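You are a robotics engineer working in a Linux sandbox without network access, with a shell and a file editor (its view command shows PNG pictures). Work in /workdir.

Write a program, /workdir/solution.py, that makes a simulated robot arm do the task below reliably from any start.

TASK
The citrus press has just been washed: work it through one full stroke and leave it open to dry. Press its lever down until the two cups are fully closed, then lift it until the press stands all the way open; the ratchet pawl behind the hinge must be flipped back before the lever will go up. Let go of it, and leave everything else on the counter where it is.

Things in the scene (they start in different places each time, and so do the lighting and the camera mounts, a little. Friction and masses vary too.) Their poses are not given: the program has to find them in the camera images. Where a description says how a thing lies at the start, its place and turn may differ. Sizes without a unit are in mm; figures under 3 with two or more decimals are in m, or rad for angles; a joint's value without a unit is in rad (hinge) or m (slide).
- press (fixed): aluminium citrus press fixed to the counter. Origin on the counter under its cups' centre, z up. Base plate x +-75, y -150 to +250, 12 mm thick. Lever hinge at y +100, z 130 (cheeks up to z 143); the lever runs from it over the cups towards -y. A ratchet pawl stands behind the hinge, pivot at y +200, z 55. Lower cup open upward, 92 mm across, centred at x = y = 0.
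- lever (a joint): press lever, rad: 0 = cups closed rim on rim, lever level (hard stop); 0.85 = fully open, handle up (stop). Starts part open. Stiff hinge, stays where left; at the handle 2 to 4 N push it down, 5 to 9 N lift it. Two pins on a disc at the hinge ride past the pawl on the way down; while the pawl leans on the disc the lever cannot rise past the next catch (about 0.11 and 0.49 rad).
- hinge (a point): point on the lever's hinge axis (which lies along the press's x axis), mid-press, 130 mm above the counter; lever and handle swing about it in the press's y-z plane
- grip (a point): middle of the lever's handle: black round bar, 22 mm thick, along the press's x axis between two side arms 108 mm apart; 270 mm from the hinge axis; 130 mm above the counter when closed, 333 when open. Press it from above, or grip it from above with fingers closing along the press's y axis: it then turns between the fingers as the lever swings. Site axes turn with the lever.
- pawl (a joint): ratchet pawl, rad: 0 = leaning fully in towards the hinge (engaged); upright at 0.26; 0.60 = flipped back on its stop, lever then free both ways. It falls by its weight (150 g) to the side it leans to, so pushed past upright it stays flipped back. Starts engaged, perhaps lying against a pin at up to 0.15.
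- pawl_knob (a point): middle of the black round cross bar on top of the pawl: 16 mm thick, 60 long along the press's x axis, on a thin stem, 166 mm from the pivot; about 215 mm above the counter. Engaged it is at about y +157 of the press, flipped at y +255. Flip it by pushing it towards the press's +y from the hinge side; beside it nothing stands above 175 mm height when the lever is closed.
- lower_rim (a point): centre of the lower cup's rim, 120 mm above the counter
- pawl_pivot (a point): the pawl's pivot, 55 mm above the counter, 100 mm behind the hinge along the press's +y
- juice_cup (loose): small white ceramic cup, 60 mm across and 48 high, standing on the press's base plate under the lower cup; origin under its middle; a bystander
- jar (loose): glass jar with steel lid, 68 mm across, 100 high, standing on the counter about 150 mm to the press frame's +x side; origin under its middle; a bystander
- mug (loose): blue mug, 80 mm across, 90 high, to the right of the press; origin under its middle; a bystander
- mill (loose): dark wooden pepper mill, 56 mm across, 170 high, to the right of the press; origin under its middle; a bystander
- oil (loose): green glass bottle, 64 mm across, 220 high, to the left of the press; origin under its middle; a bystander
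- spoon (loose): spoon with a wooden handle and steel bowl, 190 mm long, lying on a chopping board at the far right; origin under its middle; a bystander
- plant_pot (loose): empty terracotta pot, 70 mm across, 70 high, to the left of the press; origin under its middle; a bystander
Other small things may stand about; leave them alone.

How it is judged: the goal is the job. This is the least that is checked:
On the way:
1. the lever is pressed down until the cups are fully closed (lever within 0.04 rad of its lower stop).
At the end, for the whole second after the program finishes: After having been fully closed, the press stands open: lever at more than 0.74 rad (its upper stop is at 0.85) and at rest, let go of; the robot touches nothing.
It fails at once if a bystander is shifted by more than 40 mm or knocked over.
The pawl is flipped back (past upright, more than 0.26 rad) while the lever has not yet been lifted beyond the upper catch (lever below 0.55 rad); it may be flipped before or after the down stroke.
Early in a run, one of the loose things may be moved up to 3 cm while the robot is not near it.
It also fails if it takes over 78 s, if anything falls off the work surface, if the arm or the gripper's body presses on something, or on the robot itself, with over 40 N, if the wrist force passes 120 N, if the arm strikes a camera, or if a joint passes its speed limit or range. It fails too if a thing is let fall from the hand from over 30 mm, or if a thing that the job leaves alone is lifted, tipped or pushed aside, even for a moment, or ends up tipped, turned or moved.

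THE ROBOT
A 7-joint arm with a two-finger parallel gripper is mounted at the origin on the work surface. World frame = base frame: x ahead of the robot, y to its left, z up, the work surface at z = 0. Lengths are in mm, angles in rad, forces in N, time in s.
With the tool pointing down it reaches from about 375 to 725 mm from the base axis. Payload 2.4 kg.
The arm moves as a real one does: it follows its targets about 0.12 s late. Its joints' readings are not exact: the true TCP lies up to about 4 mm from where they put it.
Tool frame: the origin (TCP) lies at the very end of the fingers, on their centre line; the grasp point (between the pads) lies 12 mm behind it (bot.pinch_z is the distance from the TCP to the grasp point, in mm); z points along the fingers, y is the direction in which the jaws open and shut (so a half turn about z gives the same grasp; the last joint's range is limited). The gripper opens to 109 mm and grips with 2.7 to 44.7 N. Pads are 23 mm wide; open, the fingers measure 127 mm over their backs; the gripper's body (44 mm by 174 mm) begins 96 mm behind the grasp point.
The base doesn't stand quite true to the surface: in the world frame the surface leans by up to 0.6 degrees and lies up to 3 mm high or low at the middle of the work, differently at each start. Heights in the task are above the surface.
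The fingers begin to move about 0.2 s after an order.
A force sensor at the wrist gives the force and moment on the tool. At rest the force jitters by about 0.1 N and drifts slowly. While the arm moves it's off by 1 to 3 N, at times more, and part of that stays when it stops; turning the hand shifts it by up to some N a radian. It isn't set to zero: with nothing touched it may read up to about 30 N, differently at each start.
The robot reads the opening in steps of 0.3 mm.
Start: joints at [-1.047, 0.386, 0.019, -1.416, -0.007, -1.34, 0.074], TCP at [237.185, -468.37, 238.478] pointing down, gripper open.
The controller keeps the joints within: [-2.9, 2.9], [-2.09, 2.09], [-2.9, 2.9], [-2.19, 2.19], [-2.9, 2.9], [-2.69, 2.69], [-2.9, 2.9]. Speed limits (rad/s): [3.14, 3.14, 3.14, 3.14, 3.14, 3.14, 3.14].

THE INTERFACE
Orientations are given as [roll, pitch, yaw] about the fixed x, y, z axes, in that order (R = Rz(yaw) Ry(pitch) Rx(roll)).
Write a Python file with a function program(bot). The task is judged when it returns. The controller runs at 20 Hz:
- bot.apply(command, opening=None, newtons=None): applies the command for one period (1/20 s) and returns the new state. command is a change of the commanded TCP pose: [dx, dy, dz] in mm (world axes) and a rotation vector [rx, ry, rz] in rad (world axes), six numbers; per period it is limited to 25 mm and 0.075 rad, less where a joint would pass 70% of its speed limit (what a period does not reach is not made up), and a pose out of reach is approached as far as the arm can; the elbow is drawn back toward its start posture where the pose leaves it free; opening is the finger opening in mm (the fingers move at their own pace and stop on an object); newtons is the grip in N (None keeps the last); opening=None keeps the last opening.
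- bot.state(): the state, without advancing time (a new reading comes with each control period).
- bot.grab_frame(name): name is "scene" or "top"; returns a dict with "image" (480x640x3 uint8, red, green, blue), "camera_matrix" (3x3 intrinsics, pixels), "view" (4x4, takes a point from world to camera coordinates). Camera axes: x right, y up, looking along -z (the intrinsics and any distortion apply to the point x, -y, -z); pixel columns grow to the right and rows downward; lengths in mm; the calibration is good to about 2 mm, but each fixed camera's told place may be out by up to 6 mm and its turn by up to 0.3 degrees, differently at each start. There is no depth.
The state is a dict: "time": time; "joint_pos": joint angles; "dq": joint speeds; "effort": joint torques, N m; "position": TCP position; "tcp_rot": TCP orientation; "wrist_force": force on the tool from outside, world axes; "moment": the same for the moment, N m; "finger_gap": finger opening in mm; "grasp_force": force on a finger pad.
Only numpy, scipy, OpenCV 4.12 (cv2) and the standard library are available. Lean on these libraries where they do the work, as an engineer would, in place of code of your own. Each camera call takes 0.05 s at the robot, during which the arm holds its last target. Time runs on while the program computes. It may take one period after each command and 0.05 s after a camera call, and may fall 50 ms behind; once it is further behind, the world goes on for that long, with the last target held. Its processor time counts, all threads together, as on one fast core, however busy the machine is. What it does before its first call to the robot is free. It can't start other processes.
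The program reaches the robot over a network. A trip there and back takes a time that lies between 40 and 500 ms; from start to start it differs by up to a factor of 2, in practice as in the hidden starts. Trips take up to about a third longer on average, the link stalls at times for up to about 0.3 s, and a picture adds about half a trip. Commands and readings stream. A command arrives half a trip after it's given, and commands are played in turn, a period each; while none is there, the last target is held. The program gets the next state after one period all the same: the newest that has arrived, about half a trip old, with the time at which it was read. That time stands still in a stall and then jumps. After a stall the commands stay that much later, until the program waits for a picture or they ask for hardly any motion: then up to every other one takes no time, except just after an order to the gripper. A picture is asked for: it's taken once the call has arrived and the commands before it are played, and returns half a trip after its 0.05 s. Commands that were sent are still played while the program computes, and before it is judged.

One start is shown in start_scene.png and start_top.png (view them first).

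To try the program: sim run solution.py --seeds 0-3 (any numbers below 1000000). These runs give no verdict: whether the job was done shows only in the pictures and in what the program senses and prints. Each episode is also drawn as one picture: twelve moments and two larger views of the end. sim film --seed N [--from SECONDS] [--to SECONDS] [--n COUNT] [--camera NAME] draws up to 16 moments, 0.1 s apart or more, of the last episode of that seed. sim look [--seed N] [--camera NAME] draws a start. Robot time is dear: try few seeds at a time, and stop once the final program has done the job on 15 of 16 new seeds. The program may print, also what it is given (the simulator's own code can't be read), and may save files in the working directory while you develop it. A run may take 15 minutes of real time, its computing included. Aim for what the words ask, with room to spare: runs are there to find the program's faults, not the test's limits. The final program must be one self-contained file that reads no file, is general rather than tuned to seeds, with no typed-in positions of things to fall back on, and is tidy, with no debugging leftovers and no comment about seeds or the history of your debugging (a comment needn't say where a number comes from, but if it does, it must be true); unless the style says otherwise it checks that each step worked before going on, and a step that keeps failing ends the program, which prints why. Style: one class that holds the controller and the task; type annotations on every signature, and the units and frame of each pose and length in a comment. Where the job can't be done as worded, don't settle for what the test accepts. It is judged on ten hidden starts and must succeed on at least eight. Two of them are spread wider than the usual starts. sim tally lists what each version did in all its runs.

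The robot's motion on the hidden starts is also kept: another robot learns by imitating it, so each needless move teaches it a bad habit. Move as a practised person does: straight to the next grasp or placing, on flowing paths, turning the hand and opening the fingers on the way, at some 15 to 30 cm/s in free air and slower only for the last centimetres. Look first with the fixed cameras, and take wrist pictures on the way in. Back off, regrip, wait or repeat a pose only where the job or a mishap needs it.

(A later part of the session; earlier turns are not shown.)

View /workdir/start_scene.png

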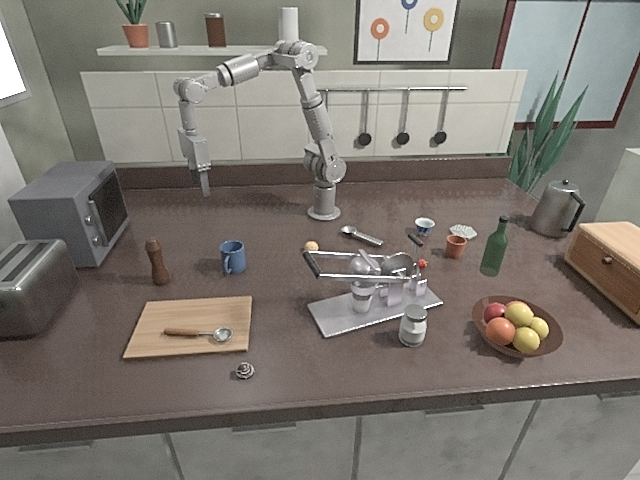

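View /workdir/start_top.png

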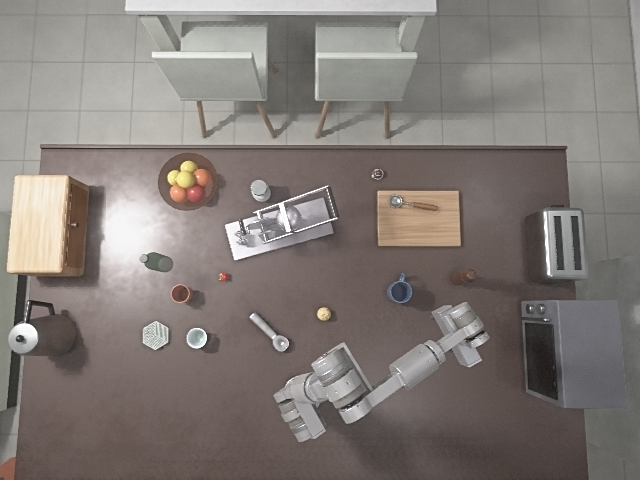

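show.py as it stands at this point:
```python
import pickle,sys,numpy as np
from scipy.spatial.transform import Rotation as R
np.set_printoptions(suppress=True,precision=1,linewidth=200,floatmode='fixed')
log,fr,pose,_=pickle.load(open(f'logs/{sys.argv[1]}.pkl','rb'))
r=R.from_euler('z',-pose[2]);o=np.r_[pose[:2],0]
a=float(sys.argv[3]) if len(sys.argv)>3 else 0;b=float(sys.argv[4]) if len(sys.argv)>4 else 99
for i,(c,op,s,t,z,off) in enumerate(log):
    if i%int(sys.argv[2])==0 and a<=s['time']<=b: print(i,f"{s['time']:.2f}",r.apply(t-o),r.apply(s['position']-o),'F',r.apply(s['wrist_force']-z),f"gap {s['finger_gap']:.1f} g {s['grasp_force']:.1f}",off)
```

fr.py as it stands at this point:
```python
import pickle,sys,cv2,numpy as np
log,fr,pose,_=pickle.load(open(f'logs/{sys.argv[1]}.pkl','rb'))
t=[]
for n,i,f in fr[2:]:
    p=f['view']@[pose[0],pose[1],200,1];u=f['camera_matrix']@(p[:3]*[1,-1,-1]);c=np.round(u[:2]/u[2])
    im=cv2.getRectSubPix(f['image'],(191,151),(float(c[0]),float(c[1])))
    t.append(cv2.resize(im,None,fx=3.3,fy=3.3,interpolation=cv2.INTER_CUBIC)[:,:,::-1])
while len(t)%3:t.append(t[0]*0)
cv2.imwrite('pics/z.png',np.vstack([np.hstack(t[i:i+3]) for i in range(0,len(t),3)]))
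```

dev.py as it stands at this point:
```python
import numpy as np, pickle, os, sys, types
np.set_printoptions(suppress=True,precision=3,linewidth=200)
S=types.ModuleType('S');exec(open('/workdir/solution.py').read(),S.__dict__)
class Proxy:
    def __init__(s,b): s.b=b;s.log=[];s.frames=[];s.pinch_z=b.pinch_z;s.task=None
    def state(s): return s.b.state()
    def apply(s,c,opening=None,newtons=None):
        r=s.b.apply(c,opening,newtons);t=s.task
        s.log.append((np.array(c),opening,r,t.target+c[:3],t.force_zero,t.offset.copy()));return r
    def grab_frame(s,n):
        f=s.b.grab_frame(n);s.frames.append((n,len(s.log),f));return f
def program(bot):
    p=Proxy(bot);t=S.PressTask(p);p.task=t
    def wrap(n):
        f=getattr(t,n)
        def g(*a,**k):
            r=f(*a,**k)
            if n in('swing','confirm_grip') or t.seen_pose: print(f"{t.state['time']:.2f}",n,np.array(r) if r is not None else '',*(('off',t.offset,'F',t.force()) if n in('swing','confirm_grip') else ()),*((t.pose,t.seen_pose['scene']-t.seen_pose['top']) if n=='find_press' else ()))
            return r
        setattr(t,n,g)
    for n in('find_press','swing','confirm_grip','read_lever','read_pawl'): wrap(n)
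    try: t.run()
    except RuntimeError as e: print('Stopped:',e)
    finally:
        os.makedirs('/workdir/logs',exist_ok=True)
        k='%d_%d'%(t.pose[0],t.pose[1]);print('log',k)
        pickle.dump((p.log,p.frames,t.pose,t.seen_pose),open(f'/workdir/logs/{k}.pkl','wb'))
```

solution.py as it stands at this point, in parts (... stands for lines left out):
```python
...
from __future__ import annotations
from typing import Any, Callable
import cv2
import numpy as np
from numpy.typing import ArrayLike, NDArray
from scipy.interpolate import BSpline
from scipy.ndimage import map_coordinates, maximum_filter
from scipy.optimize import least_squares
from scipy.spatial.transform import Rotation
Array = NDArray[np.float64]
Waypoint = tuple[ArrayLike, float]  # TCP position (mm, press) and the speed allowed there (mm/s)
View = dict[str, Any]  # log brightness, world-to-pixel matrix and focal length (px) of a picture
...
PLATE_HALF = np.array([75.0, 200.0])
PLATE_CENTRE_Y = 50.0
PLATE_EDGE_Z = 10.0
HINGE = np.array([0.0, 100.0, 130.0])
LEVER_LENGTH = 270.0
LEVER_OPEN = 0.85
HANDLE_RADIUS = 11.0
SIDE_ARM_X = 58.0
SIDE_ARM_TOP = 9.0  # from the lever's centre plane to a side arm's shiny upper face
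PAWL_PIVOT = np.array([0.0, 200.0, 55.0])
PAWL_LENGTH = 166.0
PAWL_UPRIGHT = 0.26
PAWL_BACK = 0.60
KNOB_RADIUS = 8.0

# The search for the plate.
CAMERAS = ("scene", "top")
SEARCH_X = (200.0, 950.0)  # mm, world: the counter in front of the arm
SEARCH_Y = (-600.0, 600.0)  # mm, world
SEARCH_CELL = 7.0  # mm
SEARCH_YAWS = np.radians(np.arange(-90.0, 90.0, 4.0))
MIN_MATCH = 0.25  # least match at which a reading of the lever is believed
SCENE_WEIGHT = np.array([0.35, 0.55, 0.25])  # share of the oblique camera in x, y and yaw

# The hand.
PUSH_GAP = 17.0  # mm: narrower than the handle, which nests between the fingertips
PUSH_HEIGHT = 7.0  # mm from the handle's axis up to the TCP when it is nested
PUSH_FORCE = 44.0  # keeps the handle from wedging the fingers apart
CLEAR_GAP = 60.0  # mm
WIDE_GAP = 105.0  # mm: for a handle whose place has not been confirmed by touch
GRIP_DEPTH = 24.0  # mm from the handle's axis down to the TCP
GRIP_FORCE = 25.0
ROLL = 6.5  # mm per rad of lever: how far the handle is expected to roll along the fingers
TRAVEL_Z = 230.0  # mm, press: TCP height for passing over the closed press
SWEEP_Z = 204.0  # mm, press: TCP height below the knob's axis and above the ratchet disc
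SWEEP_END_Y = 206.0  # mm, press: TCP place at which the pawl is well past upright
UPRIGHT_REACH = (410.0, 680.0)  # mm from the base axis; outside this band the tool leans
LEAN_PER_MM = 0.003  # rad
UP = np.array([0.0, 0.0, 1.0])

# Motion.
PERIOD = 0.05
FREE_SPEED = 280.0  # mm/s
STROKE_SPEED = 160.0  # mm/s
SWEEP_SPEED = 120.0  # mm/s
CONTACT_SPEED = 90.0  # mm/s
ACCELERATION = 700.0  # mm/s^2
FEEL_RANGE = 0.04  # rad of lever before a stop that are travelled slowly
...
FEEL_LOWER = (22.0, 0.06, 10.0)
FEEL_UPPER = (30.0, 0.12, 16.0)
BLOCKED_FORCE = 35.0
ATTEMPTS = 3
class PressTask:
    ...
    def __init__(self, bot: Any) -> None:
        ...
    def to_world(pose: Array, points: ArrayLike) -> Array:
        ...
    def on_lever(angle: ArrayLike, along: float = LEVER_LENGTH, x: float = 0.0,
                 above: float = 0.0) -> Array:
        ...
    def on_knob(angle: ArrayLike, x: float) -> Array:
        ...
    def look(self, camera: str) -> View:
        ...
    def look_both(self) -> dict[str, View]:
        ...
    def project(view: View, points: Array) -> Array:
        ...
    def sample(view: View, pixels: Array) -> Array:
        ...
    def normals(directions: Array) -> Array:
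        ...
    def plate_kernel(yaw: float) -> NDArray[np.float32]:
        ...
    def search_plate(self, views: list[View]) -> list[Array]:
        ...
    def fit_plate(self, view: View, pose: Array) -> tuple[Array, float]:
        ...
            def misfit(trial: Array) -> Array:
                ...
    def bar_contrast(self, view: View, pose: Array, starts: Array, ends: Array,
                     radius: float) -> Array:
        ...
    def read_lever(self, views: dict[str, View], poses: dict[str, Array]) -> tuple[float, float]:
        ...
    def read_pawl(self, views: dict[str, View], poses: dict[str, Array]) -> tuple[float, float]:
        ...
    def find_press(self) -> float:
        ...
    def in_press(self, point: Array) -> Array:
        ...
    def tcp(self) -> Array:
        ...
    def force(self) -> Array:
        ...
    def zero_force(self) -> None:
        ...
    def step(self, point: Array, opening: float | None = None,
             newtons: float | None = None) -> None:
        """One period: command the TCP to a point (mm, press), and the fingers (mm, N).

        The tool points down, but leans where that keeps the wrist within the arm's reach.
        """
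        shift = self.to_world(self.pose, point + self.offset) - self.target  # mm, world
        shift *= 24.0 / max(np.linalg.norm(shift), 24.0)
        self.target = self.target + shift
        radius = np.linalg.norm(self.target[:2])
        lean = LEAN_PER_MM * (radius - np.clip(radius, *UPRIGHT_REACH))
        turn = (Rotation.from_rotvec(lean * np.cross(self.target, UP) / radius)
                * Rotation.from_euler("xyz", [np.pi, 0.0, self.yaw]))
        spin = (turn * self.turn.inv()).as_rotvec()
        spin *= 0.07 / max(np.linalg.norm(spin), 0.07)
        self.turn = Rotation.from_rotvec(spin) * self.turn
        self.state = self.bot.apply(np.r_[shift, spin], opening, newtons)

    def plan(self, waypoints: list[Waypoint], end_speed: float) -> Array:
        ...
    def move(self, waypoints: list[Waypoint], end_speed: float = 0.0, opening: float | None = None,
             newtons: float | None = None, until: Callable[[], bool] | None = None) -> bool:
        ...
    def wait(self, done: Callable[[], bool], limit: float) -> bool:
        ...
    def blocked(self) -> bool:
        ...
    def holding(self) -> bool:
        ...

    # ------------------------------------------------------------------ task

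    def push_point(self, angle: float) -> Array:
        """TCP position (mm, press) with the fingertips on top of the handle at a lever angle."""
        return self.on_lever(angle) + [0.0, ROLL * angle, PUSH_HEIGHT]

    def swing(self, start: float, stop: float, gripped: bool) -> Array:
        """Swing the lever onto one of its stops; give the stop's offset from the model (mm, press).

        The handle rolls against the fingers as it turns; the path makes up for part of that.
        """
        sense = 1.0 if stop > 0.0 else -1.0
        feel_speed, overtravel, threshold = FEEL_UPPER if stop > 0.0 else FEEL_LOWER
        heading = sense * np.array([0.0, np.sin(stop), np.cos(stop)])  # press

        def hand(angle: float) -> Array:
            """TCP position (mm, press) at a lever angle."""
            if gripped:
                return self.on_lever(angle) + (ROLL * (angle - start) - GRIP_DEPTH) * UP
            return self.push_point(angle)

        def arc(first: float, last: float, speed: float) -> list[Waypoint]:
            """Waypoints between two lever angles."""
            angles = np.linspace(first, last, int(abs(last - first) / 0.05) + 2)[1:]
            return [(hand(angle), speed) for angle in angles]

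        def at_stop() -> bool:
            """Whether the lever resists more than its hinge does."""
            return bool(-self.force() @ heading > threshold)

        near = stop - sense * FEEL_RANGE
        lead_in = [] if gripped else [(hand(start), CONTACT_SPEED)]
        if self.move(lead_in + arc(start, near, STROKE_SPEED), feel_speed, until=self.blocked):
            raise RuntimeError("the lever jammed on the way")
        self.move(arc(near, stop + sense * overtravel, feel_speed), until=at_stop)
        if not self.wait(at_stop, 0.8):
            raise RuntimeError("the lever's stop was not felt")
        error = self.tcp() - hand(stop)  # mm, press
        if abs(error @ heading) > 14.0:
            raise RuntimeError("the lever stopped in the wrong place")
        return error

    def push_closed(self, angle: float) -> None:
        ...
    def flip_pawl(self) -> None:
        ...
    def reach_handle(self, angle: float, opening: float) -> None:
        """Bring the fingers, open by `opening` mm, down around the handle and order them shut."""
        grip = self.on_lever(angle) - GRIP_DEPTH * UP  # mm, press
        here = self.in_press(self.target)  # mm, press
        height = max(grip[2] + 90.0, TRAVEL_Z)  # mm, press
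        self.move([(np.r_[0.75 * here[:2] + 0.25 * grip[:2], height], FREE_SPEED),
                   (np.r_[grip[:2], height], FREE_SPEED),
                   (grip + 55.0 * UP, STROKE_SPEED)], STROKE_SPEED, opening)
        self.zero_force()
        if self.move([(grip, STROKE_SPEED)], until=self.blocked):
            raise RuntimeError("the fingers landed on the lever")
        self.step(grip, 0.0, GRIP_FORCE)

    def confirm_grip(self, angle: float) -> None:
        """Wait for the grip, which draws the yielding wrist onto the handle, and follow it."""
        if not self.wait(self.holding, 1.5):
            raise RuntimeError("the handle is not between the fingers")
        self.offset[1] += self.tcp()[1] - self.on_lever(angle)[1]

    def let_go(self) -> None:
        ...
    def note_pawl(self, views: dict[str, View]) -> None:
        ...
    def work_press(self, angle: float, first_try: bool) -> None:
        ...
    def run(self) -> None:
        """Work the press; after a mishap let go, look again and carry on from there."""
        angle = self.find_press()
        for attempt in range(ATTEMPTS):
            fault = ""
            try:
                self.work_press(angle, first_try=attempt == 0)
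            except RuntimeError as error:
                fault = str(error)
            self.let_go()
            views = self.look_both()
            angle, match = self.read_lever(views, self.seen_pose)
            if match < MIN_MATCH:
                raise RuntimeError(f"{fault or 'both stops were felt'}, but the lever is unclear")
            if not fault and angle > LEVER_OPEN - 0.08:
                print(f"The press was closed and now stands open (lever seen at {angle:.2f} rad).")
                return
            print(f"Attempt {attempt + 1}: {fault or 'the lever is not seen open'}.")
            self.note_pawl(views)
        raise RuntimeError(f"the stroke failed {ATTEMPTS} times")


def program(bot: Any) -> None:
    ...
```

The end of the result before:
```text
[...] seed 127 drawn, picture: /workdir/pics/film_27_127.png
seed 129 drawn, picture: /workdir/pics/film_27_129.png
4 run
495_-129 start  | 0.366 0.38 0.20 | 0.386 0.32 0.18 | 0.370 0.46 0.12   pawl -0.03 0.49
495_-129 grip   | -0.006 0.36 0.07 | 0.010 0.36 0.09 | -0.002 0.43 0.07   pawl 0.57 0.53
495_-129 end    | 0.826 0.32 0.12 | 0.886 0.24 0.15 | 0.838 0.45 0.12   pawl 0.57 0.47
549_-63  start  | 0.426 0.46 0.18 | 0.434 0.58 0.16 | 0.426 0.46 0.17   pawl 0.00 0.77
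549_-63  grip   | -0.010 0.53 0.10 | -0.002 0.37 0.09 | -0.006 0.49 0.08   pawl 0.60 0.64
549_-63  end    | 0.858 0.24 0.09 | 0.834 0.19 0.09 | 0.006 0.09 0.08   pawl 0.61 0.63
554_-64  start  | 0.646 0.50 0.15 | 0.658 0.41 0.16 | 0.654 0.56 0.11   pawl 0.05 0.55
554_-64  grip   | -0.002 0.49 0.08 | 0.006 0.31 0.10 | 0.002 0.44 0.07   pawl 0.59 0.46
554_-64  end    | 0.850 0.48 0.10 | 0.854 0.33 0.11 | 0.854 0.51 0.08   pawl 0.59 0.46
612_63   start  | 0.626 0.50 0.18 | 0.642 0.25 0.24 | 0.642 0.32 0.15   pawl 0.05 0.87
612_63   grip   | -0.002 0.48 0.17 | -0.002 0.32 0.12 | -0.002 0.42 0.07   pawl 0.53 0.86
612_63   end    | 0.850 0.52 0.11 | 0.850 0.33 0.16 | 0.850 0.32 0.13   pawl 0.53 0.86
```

```bash
cd /workdir; python3 - <<'E'
import pickle,numpy as np
np.set_printoptions(suppress=True,precision=2,linewidth=200)
log,fr,pose,_=pickle.load(open('logs/612_63.pkl','rb'))
for i,l in enumerate(log):
    s=l[2]
    if i%5==0: print(i,s['time'],s['position'].round(),round(np.hypot(*s['position'][:2])),s['joint_pos'],abs(s['dq']).max().round(2))
E
python3 show.py 612_63 2 2.5 5.6;python3 show.py 612_63 2 10 11.5; python3 fr.py 612_63
```

View /workdir/pics/film_27_129.png

```text
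0 0.4583 [ 241. -467.  237.] 526 [-1.04  0.39  0.02 -1.42 -0.   -1.34  0.08] 0.0
5 0.7083 [ 241. -467.  238.] 526 [-1.04  0.39  0.02 -1.42 -0.01 -1.34  0.08] 0.05
10 0.9583 [ 263. -443.  248.] 515 [-0.99  0.36  0.04 -1.43 -0.02 -1.35  0.1 ] 0.34
15 1.2083 [ 313. -395.  265.] 504 [-0.89  0.32  0.08 -1.44 -0.03 -1.39  0.13] 0.39
20 1.4583 [ 359. -346.  280.] 499 [-0.79  0.3   0.14 -1.42 -0.04 -1.43  0.11] 0.37
25 1.7083 [ 405. -299.  297.] 504 [-0.7   0.3   0.2  -1.38 -0.06 -1.47  0.06] 0.35
30 1.9583 [ 451. -253.  312.] 517 [-0.62  0.31  0.26 -1.31 -0.08 -1.53 -0.03] 0.41
35 2.2083 [ 496. -208.  325.] 538 [-0.53  0.35  0.32 -1.22 -0.11 -1.58 -0.14] 0.48
40 2.4583 [ 538. -167.  336.] 563 [-0.45  0.41  0.37 -1.1  -0.15 -1.65 -0.27] 0.52
45 2.7083 [ 580. -125.  345.] 593 [-0.37  0.49  0.42 -0.96 -0.2  -1.73 -0.39] 0.62
50 2.9583 [619. -86. 350.] 625 [-0.27  0.58  0.46 -0.79 -0.26 -1.81 -0.5 ] 0.73
55 3.2083 [654. -51. 350.] 656 [-0.18  0.68  0.49 -0.59 -0.32 -1.91 -0.59] 0.84
60 3.4583 [682. -22. 340.] 682 [-0.11  0.75  0.5  -0.48 -0.36 -1.92 -0.65] 0.42
65 3.7083 [691. -12. 315.] 691 [-0.1   0.73  0.45 -0.6  -0.32 -1.81 -0.66] 0.45
70 3.9583 [697. -16. 294.] 697 [-0.11  0.72  0.4  -0.69 -0.28 -1.7  -0.66] 0.43
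75 4.2 [709. -29. 266.] 710 [-0.13  0.71  0.36 -0.8  -0.26 -1.57 -0.68] 0.62
80 4.4583 [722. -40. 230.] 723 [-0.14  0.7   0.32 -0.91 -0.23 -1.42 -0.69] 0.55
85 4.7083 [730. -48. 193.] 731 [-0.14  0.71  0.29 -1.   -0.22 -1.28 -0.7 ] 0.49
90 4.9583 [734. -51. 159.] 736 [-0.14  0.73  0.26 -1.06 -0.21 -1.19 -0.71] 0.2
95 5.2083 [732. -53. 147.] 734 [-0.13  0.74  0.24 -1.08 -0.19 -1.17 -0.71] 0.07
100 5.4583 [732. -53. 144.] 734 [-0.13  0.74  0.22 -1.08 -0.18 -1.16 -0.72] 0.06
105 5.7083 [731. -53. 145.] 733 [-0.12  0.74  0.21 -1.08 -0.17 -1.16 -0.72] 0.3
110 5.9583 [720. -55. 179.] 722 [-0.12  0.73  0.21 -0.99 -0.17 -1.29 -0.73] 0.75
115 6.2083 [695. -29. 221.] 695 [-0.08  0.72  0.22 -0.89 -0.16 -1.49 -0.7 ] 0.82
120 6.4583 [651.  18. 234.] 652 [-0.01  0.66  0.21 -0.97 -0.13 -1.53 -0.63] 0.82
125 6.7083 [601.  69. 233.] 605 [ 0.08  0.55  0.18 -1.17 -0.09 -1.44 -0.56] 0.73
130 6.9583 [560. 109. 220.] 570 [ 0.16  0.48  0.15 -1.32 -0.07 -1.36 -0.48] 0.55
135 7.2083 [525. 142. 211.] 544 [ 0.24  0.43  0.14 -1.43 -0.06 -1.3  -0.42] 0.25
140 7.4583 [505. 161. 212.] 530 [ 0.29  0.39  0.13 -1.48 -0.06 -1.28 -0.37] 0.19
145 7.7083 [483. 184. 213.] 516 [ 0.35  0.37  0.12 -1.52 -0.05 -1.26 -0.32] 0.24
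150 7.9583 [462. 205. 213.] 505 [ 0.41  0.34  0.12 -1.55 -0.05 -1.25 -0.27] 0.2
155 8.2083 [460. 204. 216.] 503 [ 0.41  0.34  0.11 -1.55 -0.04 -1.26 -0.28] 0.19
160 8.45 [491. 175. 225.] 522 [ 0.35  0.37  0.09 -1.47 -0.04 -1.3  -0.36] 0.46
165 8.7083 [543. 128. 235.] 557 [ 0.24  0.44  0.08 -1.34 -0.04 -1.36 -0.48] 0.57
170 8.9583 [592.  79. 239.] 598 [ 0.14  0.53  0.09 -1.18 -0.05 -1.43 -0.57] 0.68
175 9.2083 [642.  30. 240.] 643 [ 0.05  0.64  0.11 -0.99 -0.07 -1.51 -0.66] 0.83
180 9.4583 [690. -18. 229.] 690 [-0.02  0.72  0.13 -0.86 -0.09 -1.51 -0.73] 0.58
185 9.7 [722. -51. 202.] 723 [-0.06  0.73  0.11 -0.93 -0.09 -1.34 -0.77] 0.67
190 9.9583 [729. -57. 160.] 731 [-0.07  0.75  0.1  -1.02 -0.09 -1.21 -0.78] 0.4
195 10.625 [733. -57. 117.] 736 [-0.06  0.78  0.09 -1.09 -0.09 -1.09 -0.77] 0.29
200 10.875 [738. -62. 118.] 741 [-0.07  0.78  0.08 -1.09 -0.09 -1.08 -0.78] 0.02
205 11.125 [738. -62. 121.] 741 [-0.07  0.78  0.09 -1.08 -0.09 -1.09 -0.78] 0.14
210 11.375 [737. -60. 147.] 739 [-0.07  0.76  0.09 -1.03 -0.09 -1.16 -0.78] 0.42
215 11.625 [731. -56. 186.] 733 [-0.07  0.75  0.11 -0.95 -0.09 -1.28 -0.78] 0.51
220 11.875 [721. -47. 224.] 723 [-0.06  0.74  0.12 -0.86 -0.1  -1.42 -0.76] 0.58
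225 12.125 [708. -35. 262.] 708 [-0.05  0.74  0.14 -0.75 -0.11 -1.57 -0.75] 0.65
230 12.375 [690. -19. 296.] 691 [-0.02  0.75  0.16 -0.62 -0.13 -1.74 -0.72] 0.66
235 12.625 [679.  -8. 314.] 679 [-0.01  0.76  0.18 -0.54 -0.14 -1.83 -0.71] 0.1
240 12.875 [676.  -6. 318.] 676 [-0.    0.76  0.18 -0.54 -0.14 -1.84 -0.7 ] 0.04
245 13.125 [672.  -2. 323.] 672 [ 0.01  0.75  0.18 -0.54 -0.14 -1.85 -0.69] 0.04
250 13.375 [669.   1. 328.] 669 [ 0.01  0.74  0.18 -0.55 -0.14 -1.85 -0.69] 0.04
255 13.625 [667.   3. 330.] 667 [ 0.02  0.73  0.17 -0.56 -0.14 -1.85 -0.68] 0.04
260 13.875 [667.   3. 330.] 667 [ 0.01  0.73  0.18 -0.56 -0.13 -1.85 -0.69] 0.06
265 14.125 [663.   3. 331.] 663 [ 0.01  0.73  0.18 -0.56 -0.13 -1.86 -0.7 ] 0.01
270 14.3667 [664.   4. 345.] 664 [ 0.01  0.74  0.19 -0.48 -0.14 -1.92 -0.7 ] 0.8
42 2.55 [-128.9 -112.0  344.7] [-195.7 -107.2  339.6] F [0.6 0.8 0.0] gap 17.0 g 0.0 [0.0 0.0 0.0]
44 2.66 [-107.3 -112.4  346.4] [-170.1 -107.6  343.3] F [ 0.8  0.6 -0.0] gap 17.0 g 0.0 [0.0 0.0 0.0]
46 2.76 [ -86.6 -112.9  347.5] [-146.7 -107.7  346.1] F [2.1 0.4 1.1] gap 17.0 g 0.0 [0.0 0.0 0.0]
48 2.86 [ -66.8 -113.3  347.6] [-124.6 -108.1  348.4] F [ 2.2  0.4 -0.1] gap 17.0 g 0.0 [0.0 0.0 0.0]
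50 2.96 [ -48.2 -113.7  346.5] [-103.2 -108.5  350.0] F [2.6 0.2 0.1] gap 17.0 g 0.0 [0.0 0.0 0.0]
52 3.05 [ -31.2 -114.1  344.1] [ -84.4 -108.9  350.8] F [ 1.9  0.3 -0.6] gap 17.0 g 0.0 [0.0 0.0 0.0]
54 3.16 [ -16.2 -114.4  339.6] [ -63.3 -109.3  350.7] F [ 2.4 -0.4 -0.1] gap 17.0 g 0.0 [0.0 0.0 0.0]
56 3.26 [  -4.5 -114.6  332.3] [ -45.1 -109.7  349.2] F [1.9 0.3 0.2] gap 17.0 g 0.0 [0.0 0.0 0.0]
58 3.36 [   1.1 -114.8  322.1] [ -27.0 -108.9  345.2] F [ 2.6  1.5 -0.1] gap 17.0 g 0.0 [0.0 0.0 0.0]
60 3.46 [   0.5 -114.7  312.5] [ -13.0 -109.0  339.6] F [2.4 1.2 0.8] gap 17.0 g 0.0 [0.0 0.0 0.0]
62 3.56 [   0.0 -115.1  303.4] [  -4.0 -109.8  329.7] F [-0.2  0.1 -0.5] gap 17.0 g 0.0 [0.0 0.0 0.0]
64 3.66 [   0.0 -116.4  293.6] [  -0.2 -109.4  320.1] F [ 0.2  0.1 -1.1] gap 17.0 g 0.0 [0.0 0.0 0.0]
66 3.76 [  -0.0 -120.8  285.5] [   0.6 -108.7  310.9] F [-0.5 -0.3 -0.3] gap 17.0 g 0.0 [0.0 0.0 0.0]
68 3.86 [   0.0 -129.5  273.6] [   0.9 -110.6  301.9] F [-1.4 -0.6  4.4] gap 17.0 g 2.6 [0.0 0.0 0.0]
70 3.96 [   0.0 -138.2  258.6] [   0.9 -116.1  294.5] F [ 1.6 -2.2  4.4] gap 17.0 g 2.4 [0.0 0.0 0.0]
72 4.06 [  -0.0 -145.4  244.1] [   0.9 -122.5  285.1] F [-0.3 -2.4  4.6] gap 17.0 g 2.4 [0.0 0.0 0.0]
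74 4.16 [   0.0 -151.7  229.2] [   1.0 -130.5  272.2] F [ 1.5 -1.4  4.5] gap 17.0 g 2.3 [0.0 0.0 0.0]
76 4.26 [   0.0 -157.1  213.9] [   1.1 -138.2  258.1] F [ 2.4 -2.4  2.9] gap 17.0 g 2.2 [0.0 0.0 0.0]
78 4.36 [   0.0 -161.6  198.3] [   1.1 -145.1  243.5] F [ 1.0 -2.3  3.5] gap 17.0 g 2.1 [0.0 0.0 0.0]
80 4.46 [   0.0 -165.2  182.5] [   1.2 -150.7  229.5] F [ 0.2 -1.4  2.8] gap 17.0 g 2.0 [0.0 0.0 0.0]
82 4.56 [   0.0 -167.8  166.5] [   1.3 -155.5  215.8] F [-0.5 -1.0  3.2] gap 17.0 g 1.7 [0.0 0.0 0.0]
84 4.66 [  -0.0 -169.3  151.8] [   1.4 -159.8  200.6] F [ 0.7 -2.0  2.0] gap 17.0 g 1.7 [0.0 0.0 0.0]
86 4.76 [   0.0 -169.7  146.0] [   1.5 -163.4  184.8] F [ 0.1 -2.1  2.4] gap 17.0 g 1.6 [0.0 0.0 0.0]
88 4.86 [  -0.0 -169.6  145.6] [   1.6 -165.9  169.7] F [ 1.0 -2.0  2.4] gap 17.0 g 1.6 [0.0 0.0 0.0]
90 4.96 [  -0.0 -169.7  143.4] [   1.7 -167.0  159.0] F [ 2.1 -3.6  2.9] gap 17.0 g 1.7 [0.0 0.0 0.0]
92 5.06 [   0.0 -169.8  141.2] [   1.2 -167.1  153.0] F [ 2.2 -3.0  1.8] gap 17.0 g 1.7 [0.0 0.0 0.0]
94 5.16 [  -0.0 -169.9  139.1] [  -0.2 -166.8  148.7] F [ 1.8 -2.1  1.8] gap 17.0 g 1.3 [0.0 0.0 0.0]
96 5.26 [   0.0 -170.0  136.9] [  -1.1 -166.8  145.4] F [ 1.8 -1.3  1.4] gap 17.0 g 1.2 [0.0 0.0 0.0]
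98 5.36 [  -0.0 -170.0  134.7] [  -1.0 -166.9  144.6] F [ 0.7  2.1 10.4] gap 17.0 g 4.8 [0.0 0.0 0.0]
100 5.46 [   0.0 -169.9  141.4] [  -1.0 -166.9  144.4] F [ 0.5  3.2 15.3] gap 17.0 g 6.8 [0.0 3.1 7.6]
102 5.56 [  -0.0 -169.2  155.4] [  -1.0 -166.9  144.3] F [ 0.1  4.2 17.7] gap 17.0 g 7.8 [0.0 3.1 7.6]
192 10.06 [   0.0 -166.9  111.8] [  -5.9 -167.9  143.6] F [-0.7 -1.2 -0.6] gap 59.9 g 0.0 [0.0 3.1 7.6]
194 10.16 [   0.0 -166.9  113.6] [  -5.7 -167.5  129.1] F [ 0.5  0.1 -1.2] gap 59.9 g 0.0 [0.0 3.1 7.6]
196 10.68 [   0.0 -166.9  113.6] [  -2.7 -174.1  117.4] F [  8.4 -13.7  -5.5] gap 28.5 g 5.9 [0.0 3.1 7.6]
198 10.78 [   0.0 -168.4  115.6] [  -2.7 -177.5  118.2] F [  8.2 -17.5  -6.1] gap 21.6 g 25.0 [ 0.0 -7.5  7.6]
200 10.88 [   0.0 -174.1  123.7] [  -2.7 -177.5  118.2] F [  9.3 -16.0  -6.0] gap 21.6 g 25.0 [ 0.0 -7.5  7.6]
202 10.97 [  -0.0 -178.5  135.9] [  -2.7 -177.5  118.3] F [  7.9 -15.6  -7.5] gap 21.6 g 25.0 [ 0.0 -7.5  7.6]
204 11.07 [  -0.0 -175.7  146.3] [  -2.7 -177.5  119.7] F [  7.9 -10.6  -8.2] gap 21.6 g 25.0 [ 0.0 -7.5  7.6]
206 11.18 [   0.0 -173.2  164.0] [  -2.7 -177.3  124.4] F [ 6.9 -7.6 -8.6] gap 21.6 g 25.0 [ 0.0 -7.5  7.6]
208 11.28 [  -0.0 -169.9  179.7] [  -2.7 -176.9  133.6] F [  5.9  -7.1 -10.0] gap 21.6 g 25.0 [ 0.0 -7.5  7.6]
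210 11.38 [  -0.0 -165.7  195.2] [  -2.9 -175.5  147.4] F [ 5.5 -6.4 -9.3] gap 21.6 g 25.0 [ 0.0 -7.5  7.6]
212 11.47 [  -0.0 -160.6  210.5] [  -3.1 -173.3  163.0] F [ 5.7 -7.5 -8.3] gap 21.6 g 25.0 [ 0.0 -7.5  7.6]
```

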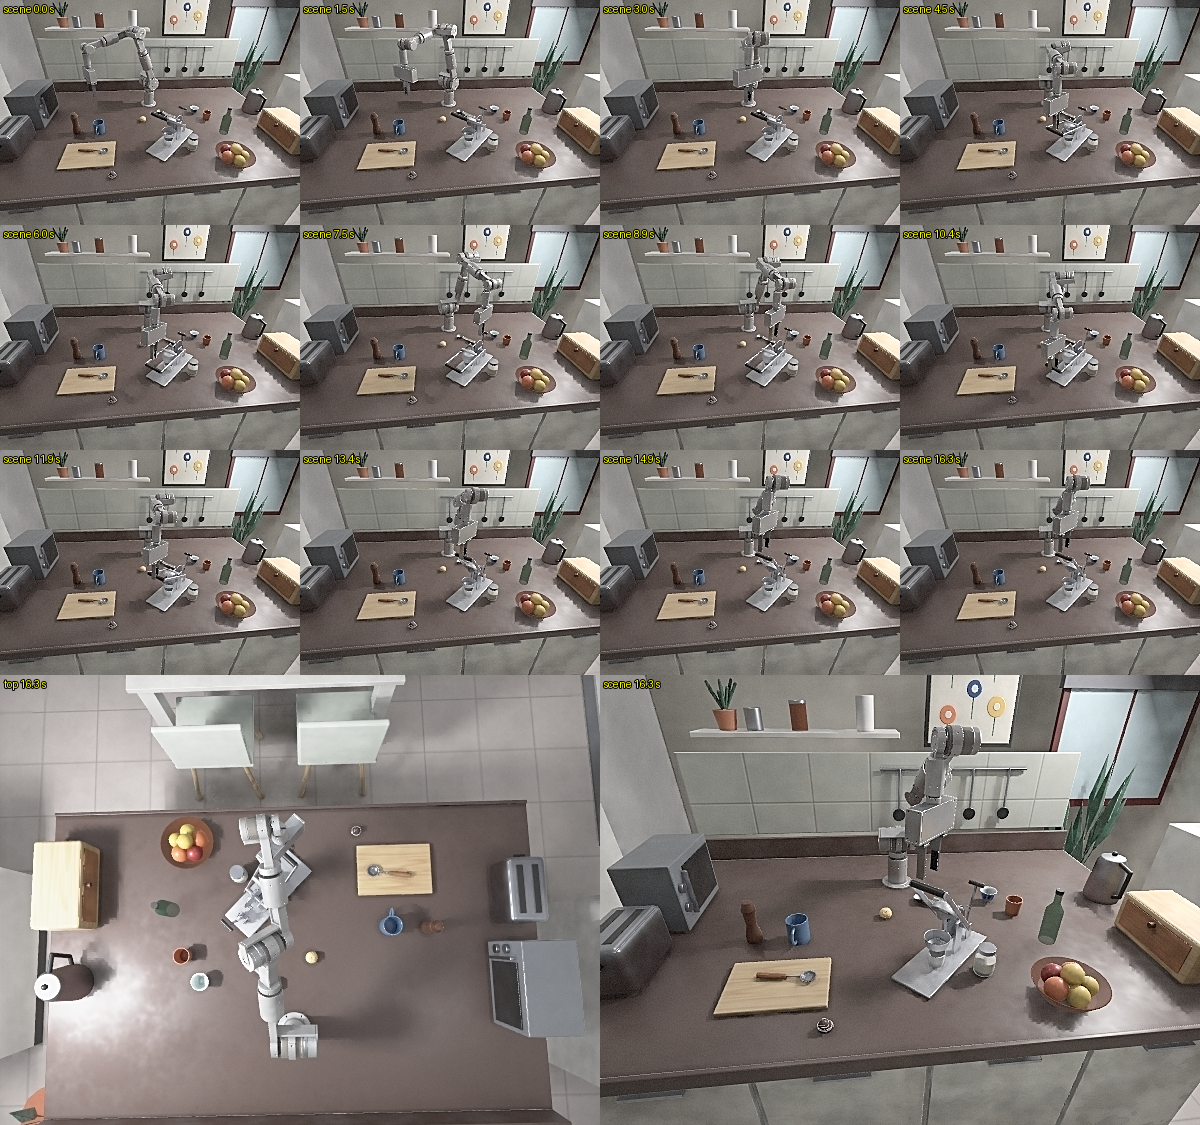

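```bash
cd /workdir; python3 - <<'E'
s=open('solution.py').read()
def rep(a,b):
    global s
    assert s.count(a)==1,a
    s=s.replace(a,b)
rep("LEAN_PER_MM = 0.003  # rad\n","FULL_REACH_Z = 220.0  # mm, world: above this the band's outer edge draws in\nREACH_LOSS = 0.5  # mm of reach per mm of height\nLEAN_PER_MM = 0.003  # rad\n")
rep('''        radius = np.linalg.norm(self.target[:2])
        lean = LEAN_PER_MM * (radius - np.clip(radius, *UPRIGHT_REACH))
''','''        radius = np.linalg.norm(self.target[:2])  # mm from the base axis
        outer = UPRIGHT_REACH[1] - REACH_LOSS * max(self.target[2] - FULL_REACH_Z, 0.0)  # mm
        lean = LEAN_PER_MM * (radius - np.clip(radius, UPRIGHT_REACH[0], outer))
''')
rep('''        if not self.wait(self.holding, 1.5):
            raise RuntimeError("the handle is not between the fingers")
        self.offset[1] += self.tcp()[1] - self.on_lever(angle)[1]
''','''        grip = self.grip_point(angle)  # mm, press
        for _ in range(ATTEMPTS):
            held = self.wait(self.holding, 0.7)
            self.offset[1] += self.tcp()[1] - grip[1]
            if held:
                return
            self.step(grip)
        raise RuntimeError("the handle is not between the fingers")
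''')
rep("grip = self.on_lever(angle) - GRIP_DEPTH * UP  #","grip = self.grip_point(angle)  #")
rep("return self.on_lever(angle) + (ROLL * (angle - start) - GRIP_DEPTH) * UP","return self.grip_point(angle) + ROLL * (angle - start) * UP")
rep('''    def swing(''','''    def grip_point(self, angle: float) -> Array:
        """TCP position (mm, press) with the handle between the pads at a lever angle."""
        return self.on_lever(angle) - GRIP_DEPTH * UP

    def swing(''')
a='''            if match < MIN_MATCH:
                raise RuntimeError(f"{fault or 'both stops were felt'}, but the lever is unclear")
'''
rep(a,'')
rep('''            print(f"Attempt {attempt + 1}: {fault or 'the lever is not seen open'}.")
''','''            print(f"Attempt {attempt + 1}: {fault or 'the lever is not seen open'}.")
            if match < MIN_MATCH:
                raise RuntimeError("the lever is not seen clearly enough to try again")
''')
rep("MIN_MATCH = 0.25  # least match at which a reading of the lever is believed","MIN_MATCH = 0.2  # least match at which a reading of the lever is acted on")
open('solution.py','w').write(s)
E
awk 'length>100{print FNR": "length}' solution.py; sim run dev.py --seeds 129,103
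```

```text
seed 129: ran (16.32 s)
  peaks (forces smoothed over 0.04 s; joint_speed as a share of its limit): {'wrist_N': 27.26, 'joint_speed': 0.27}
  printed:
    0.00 find_press 0.6260000000000006 [612.341  63.47    0.803] [ 5.451 -6.292  0.   ]
    5.46 swing [-3.289 -1.37   5.327] off [0. 0. 0.] F [ 0.146 -1.686 12.084]
    10.21 read_pawl [0.53  0.855]
    10.80 confirm_grip  off [ 0.    -7.996  5.327] F [  9.926 -11.713  -5.136]
    13.55 swing [-4.823  3.431  7.097] off [ 0.    -7.996  5.327] F [  7.393 -12.924  -9.669]
    14.55 read_lever [0.854 0.444]
    The press was closed and now stands open (lever seen at 0.85 rad).
    log 612_63
seed 103: ran (15.91 s)
  peaks (forces smoothed over 0.04 s; joint_speed as a share of its limit): {'wrist_N': 28.92, 'joint_speed': 0.26}
  printed:
    0.00 find_press 0.6540000000000006 [611.272 -49.775   0.605] [  6.151 -19.734  -0.005]
    5.22 swing [-3.888 -1.912 -1.893] off [0. 0. 0.] F [-0.871 -2.01  11.459]
    9.97 read_pawl [0.56  0.749]
    10.52 confirm_grip  off [ 0.    -5.996 -1.893] F [ 6.008 -5.76  -0.589]
    13.27 swing [-3.485  3.374  5.228] off [ 0.    -5.996 -1.893] F [  8.341 -13.681 -12.854]
    14.22 read_lever [0.858 0.469]
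    The press was closed and now stands open (lever seen at 0.86 rad).
    log 611_-49
seed 103 drawn, picture: /workdir/pics/film_29_103.png
seed 129 drawn, picture: /workdir/pics/film_29_129.png
2 run
```

```bash
cd /workdir; sim run solution.py --seeds 200-207
```

```text
seed 200: ran (14.7 s)
  peaks (forces smoothed over 0.04 s; joint_speed as a share of its limit): {'wrist_N': 39.43, 'joint_speed': 0.22}
  printed:
    The press was closed and now stands open (lever seen at 0.85 rad).
seed 201: ran (15.63 s, 0.09 s of it while the program computed)
  peaks (forces smoothed over 0.04 s; joint_speed as a share of its limit): {'wrist_N': 35.6, 'joint_speed': 0.19}
  printed:
    The press was closed and now stands open (lever seen at 0.84 rad).
seed 202: ran (15.25 s, 0.1 s of it while the program computed)
  peaks (forces smoothed over 0.04 s; joint_speed as a share of its limit): {'wrist_N': 33.52, 'joint_speed': 0.18}
  printed:
    The press was closed and now stands open (lever seen at 0.84 rad).
seed 203: ran (14.9 s, 0.11 s of it while the program computed)
  peaks (forces smoothed over 0.04 s; joint_speed as a share of its limit): {'wrist_N': 29.61, 'joint_speed': 0.2}
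  printed:
    The press was closed and now stands open (lever seen at 0.85 rad).
seed 204: ran (14.82 s)
  peaks (forces smoothed over 0.04 s; joint_speed as a share of its limit): {'wrist_N': 36.2, 'joint_speed': 0.22}
  printed:
    The press was closed and now stands open (lever seen at 0.84 rad).
seed 205: ran (15.64 s, 0.06 s of it while the program computed)
  peaks (forces smoothed over 0.04 s; joint_speed as a share of its limit): {'wrist_N': 45.18, 'joint_speed': 0.2}
  printed:
    The press was closed and now stands open (lever seen at 0.84 rad).
seed 206: ran (15.34 s, 0.05 s of it while the program computed)
  peaks (forces smoothed over 0.04 s; joint_speed as a share of its limit): {'wrist_N': 36.5, 'joint_speed': 0.19}
  printed:
    The press was closed and now stands open (lever seen at 0.85 rad).
seed 207: ran (15.52 s, 0.07 s of it while the program computed)
  peaks (forces smoothed over 0.04 s; joint_speed as a share of its limit): {'wrist_N': 41.37, 'joint_speed': 0.18}
  printed:
    The press was closed and now stands open (lever seen at 0.84 rad).
seed 200 drawn, picture: /workdir/pics/film_37_200.png
seed 201 drawn, picture: /workdir/pics/film_37_201.png
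seed 202 drawn, picture: /workdir/pics/film_37_202.png
seed 203 drawn, picture: /workdir/pics/film_37_203.png
seed 204 drawn, picture: /workdir/pics/film_37_204.png
seed 205 drawn, picture: /workdir/pics/film_37_205.png
seed 206 drawn, picture: /workdir/pics/film_37_206.png
seed 207 drawn, picture: /workdir/pics/film_37_207.png
8 run
```

```bash
cd /workdir; sim run solution.py --seeds 208-215; sim tally; sim film --seed 205 --from 3.6 --to 13.5 --n 16
python3 - <<'E'
import cv2,glob,numpy as np
t=[]
for i in range(200,216):
    im=cv2.imread(glob.glob(f'pics/film_*_{i}.png')[0])
    t.append(cv2.putText(cv2.resize(im[780:1040,800:1140],None,fx=1.3,fy=1.3),str(i),(3,16),0,.6,(0,255,255)))
cv2.imwrite('pics/ends.png',np.vstack([np.hstack(t[i:i+4]) for i in range(0,16,4)]))
E
```

View /workdir/pics/ends.png

```text
seed 208: ran (15.87 s, 0.07 s of it while the program computed)
  peaks (forces smoothed over 0.04 s; joint_speed as a share of its limit): {'wrist_N': 50.62, 'joint_speed': 0.18}
  printed:
    The press was closed and now stands open (lever seen at 0.84 rad).
seed 209: ran (14.86 s, 0.06 s of it while the program computed)
  peaks (forces smoothed over 0.04 s; joint_speed as a share of its limit): {'wrist_N': 27.37, 'joint_speed': 0.2}
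  printed:
    The press was closed and now stands open (lever seen at 0.85 rad).
seed 210: ran (15.31 s, 0.07 s of it while the program computed)
  peaks (forces smoothed over 0.04 s; joint_speed as a share of its limit): {'wrist_N': 37.71, 'joint_speed': 0.23}
  printed:
    The press was closed and now stands open (lever seen at 0.85 rad).
seed 211: ran (16.04 s)
  peaks (forces smoothed over 0.04 s; joint_speed as a share of its limit): {'wrist_N': 52.34, 'joint_speed': 0.2}
  printed:
    The press was closed and now stands open (lever seen at 0.85 rad).
seed 212: ran (13.63 s)
  peaks (forces smoothed over 0.04 s; joint_speed as a share of its limit): {'wrist_N': 37.82, 'joint_speed': 0.19}
  printed:
    The press was closed and now stands open (lever seen at 0.86 rad).
seed 213: ran (15.02 s, 0.07 s of it while the program computed)
  peaks (forces smoothed over 0.04 s; joint_speed as a share of its limit): {'wrist_N': 34.51, 'joint_speed': 0.18}
  printed:
    The press was closed and now stands open (lever seen at 0.84 rad).
seed 214: ran (14.47 s, 0.08 s of it while the program computed)
  peaks (forces smoothed over 0.04 s; joint_speed as a share of its limit): {'wrist_N': 36.71, 'joint_speed': 0.26}
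  printed:
    The press was closed and now stands open (lever seen at 0.83 rad).
seed 215: ran (15.4 s, 0.06 s of it while the program computed)
  peaks (forces smoothed over 0.04 s; joint_speed as a share of its limit): {'wrist_N': 29.17, 'joint_speed': 0.21}
  printed:
    The press was closed and now stands open (lever seen at 0.83 rad).
seed 208 drawn, picture: /workdir/pics/film_45_208.png
seed 209 drawn, picture: /workdir/pics/film_45_209.png
seed 210 drawn, picture: /workdir/pics/film_45_210.png
seed 211 drawn, picture: /workdir/pics/film_45_211.png
seed 212 drawn, picture: /workdir/pics/film_45_212.png
seed 213 drawn, picture: /workdir/pics/film_45_213.png
seed 214 drawn, picture: /workdir/pics/film_45_214.png
seed 215 drawn, picture: /workdir/pics/film_45_215.png
8 run
version 1, grab.py: 1 runs, on seeds 0; peak wrist force 0 N, highest fall 0 mm, largest shift of a thing to be left alone 0 mm
version 2, grab.py: 11 runs, on seeds 1-11; peak wrist force 0 N, highest fall 0 mm, largest shift of a thing to be left alone 0 mm
version 3, dev.py: 1 runs, on seeds 1; peak wrist force 39 N, highest fall 0 mm, largest shift of a thing to be left alone 0 mm
version 4, dev.py: 10 runs, on seeds 0,4,6,8,103,122-123,127,129; peak wrist force 44 N, highest fall 0 mm, largest shift of a thing to be left alone 0 mm
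version 5, inj.py: 3 runs, on seeds 1,4,6; peak wrist force 44 N, highest fall 0 mm, largest shift of a thing to be left alone 0 mm
version 6, inj.py: 2 runs, on seeds 4,6; peak wrist force 51 N, highest fall 0 mm, largest shift of a thing to be left alone 0 mm
version 7, reach.py: 1 runs, on seeds 1; peak wrist force 1 N, highest fall 0 mm, largest shift of a thing to be left alone 0 mm
version 8, solution.py as it stands: 16 runs, on seeds 200-215; peak wrist force 52 N, highest fall 0 mm, largest shift of a thing to be left alone 0 mm
picture: /workdir/pics/part_0_205.png
```

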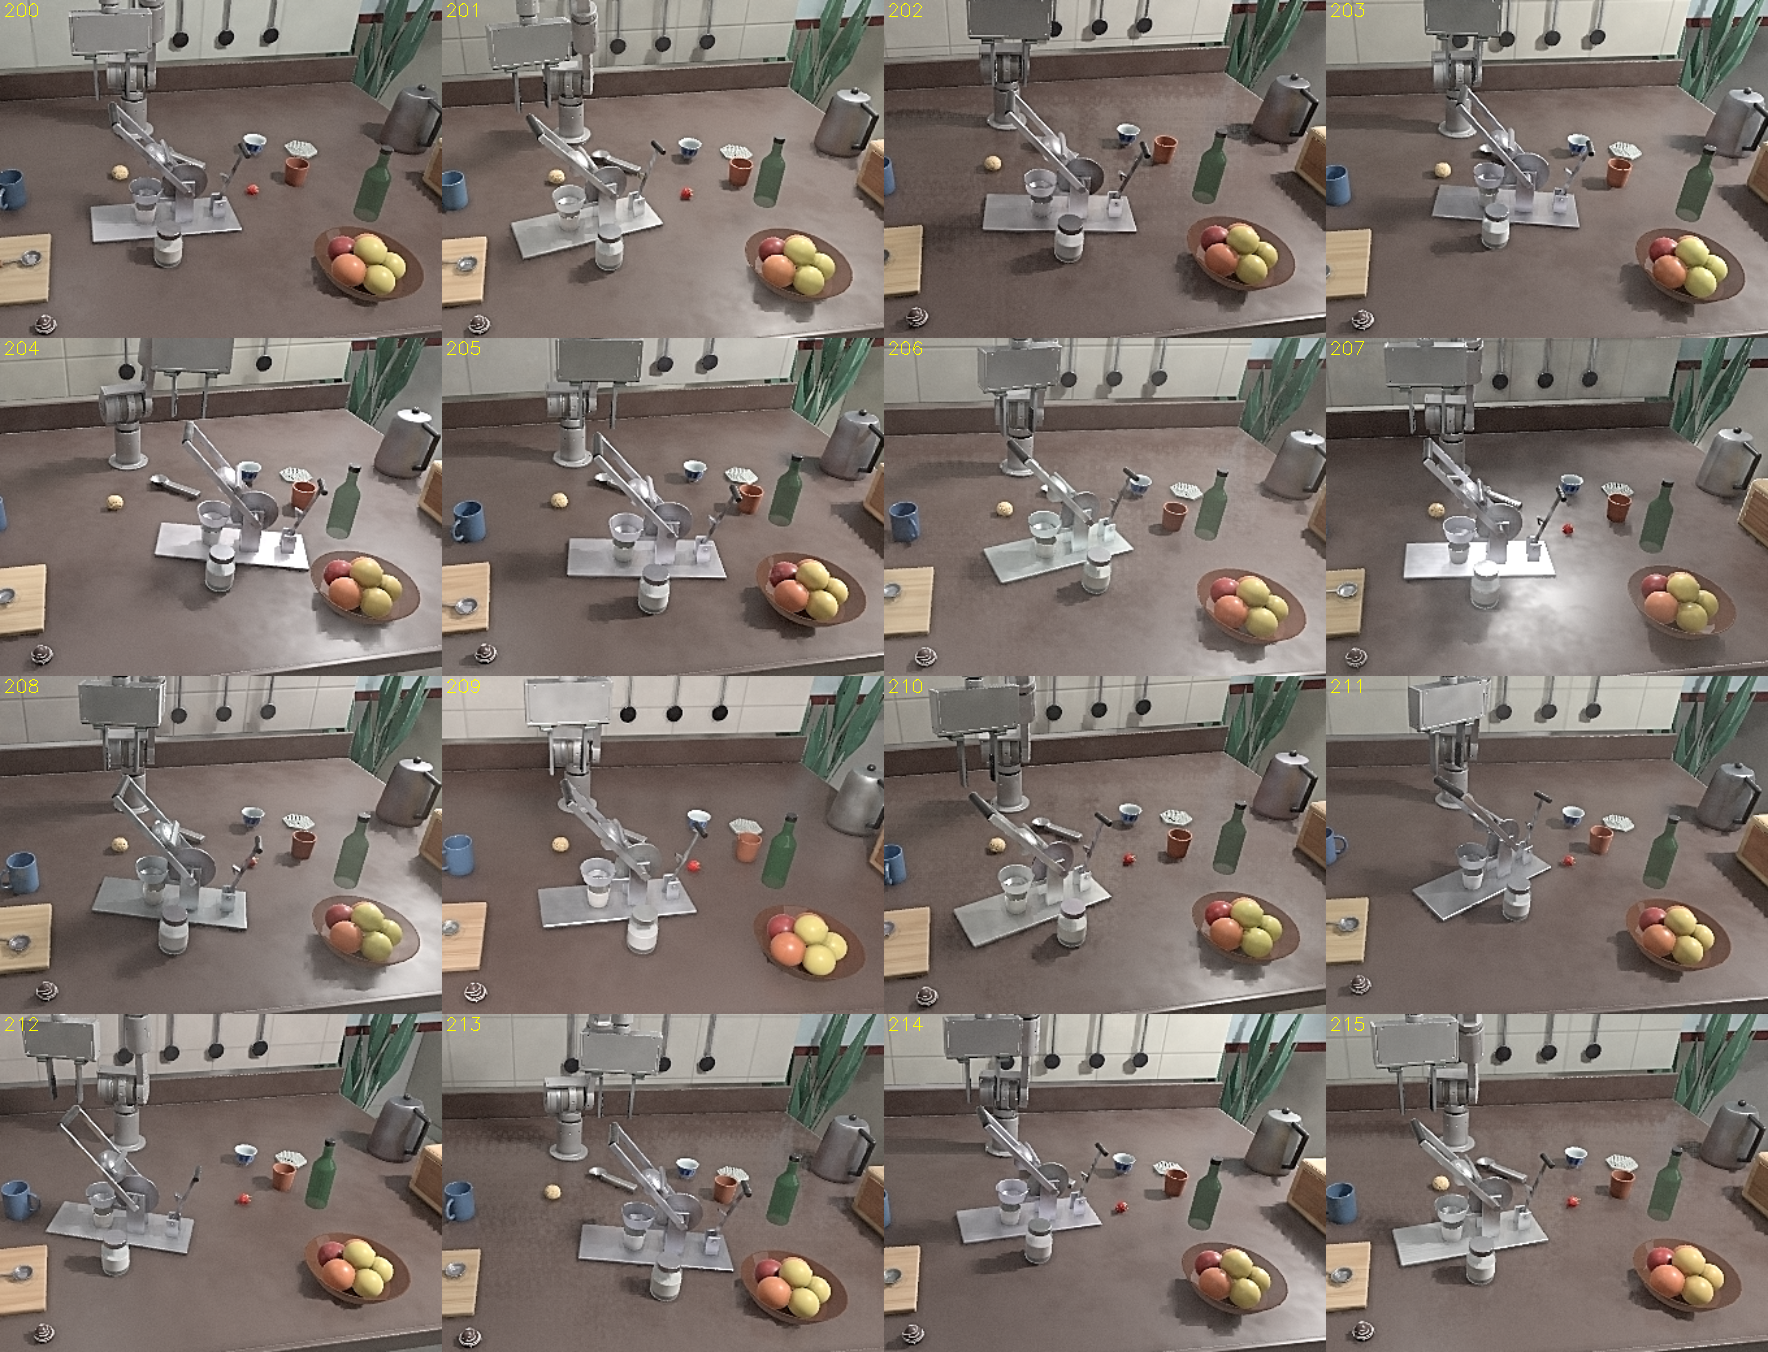

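View /workdir/pics/part_0_205.png

```bash
cd /workdir; mkdir -p dev; mv crops.py dev.py fr.py grab.py inj.py reach.py show.py t?.py vis.py z.py data logs lk dev/; rm -rf __pycache__; ls; grep -n "print\|open(" solution.py
```

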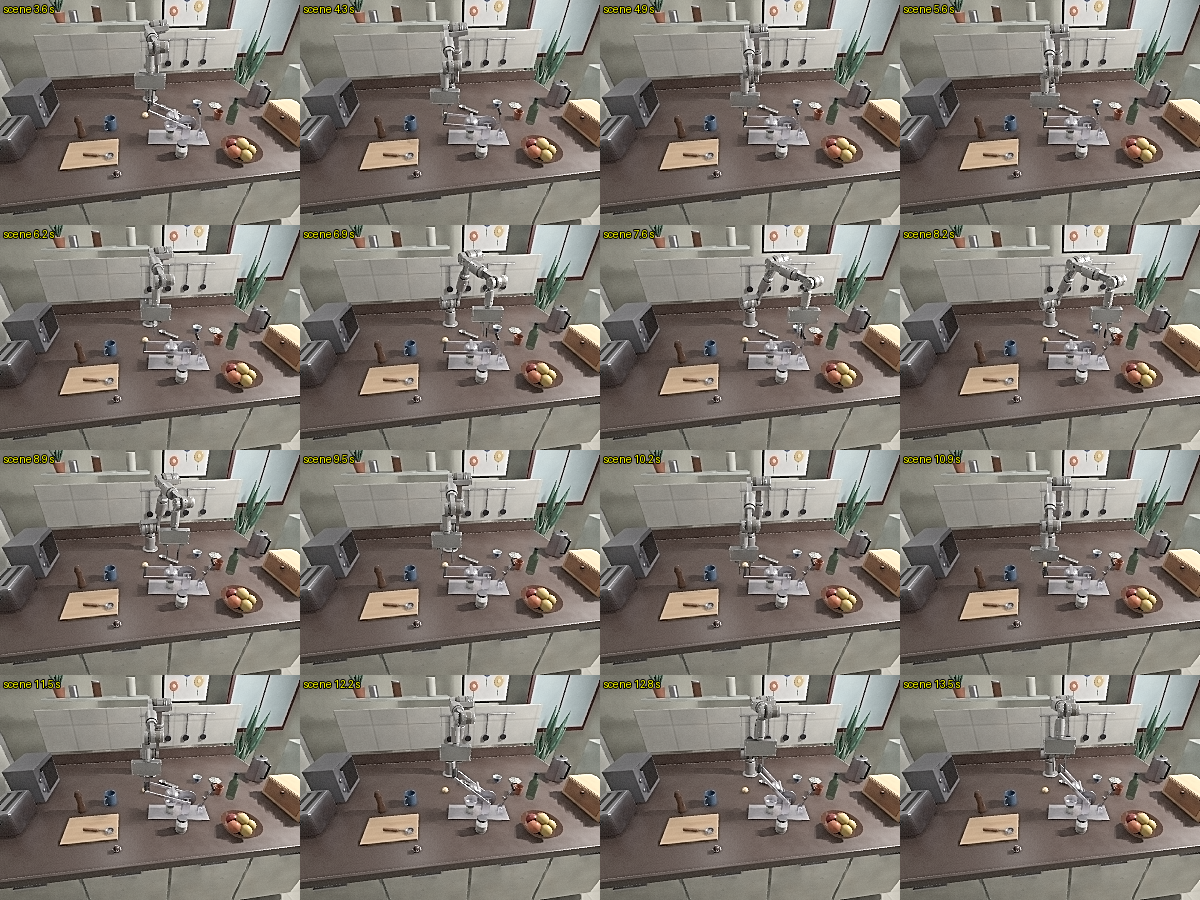

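```text
dev
pics
solution.py
start_scene.png
start_top.png
505:                print(f"The press was closed and now stands open (lever seen at {angle:.2f} rad).")
507:            print(f"Attempt {attempt + 1}: {fault or 'the lever is not seen open'}.")
519:        print(f"Stopped: {error}")
```

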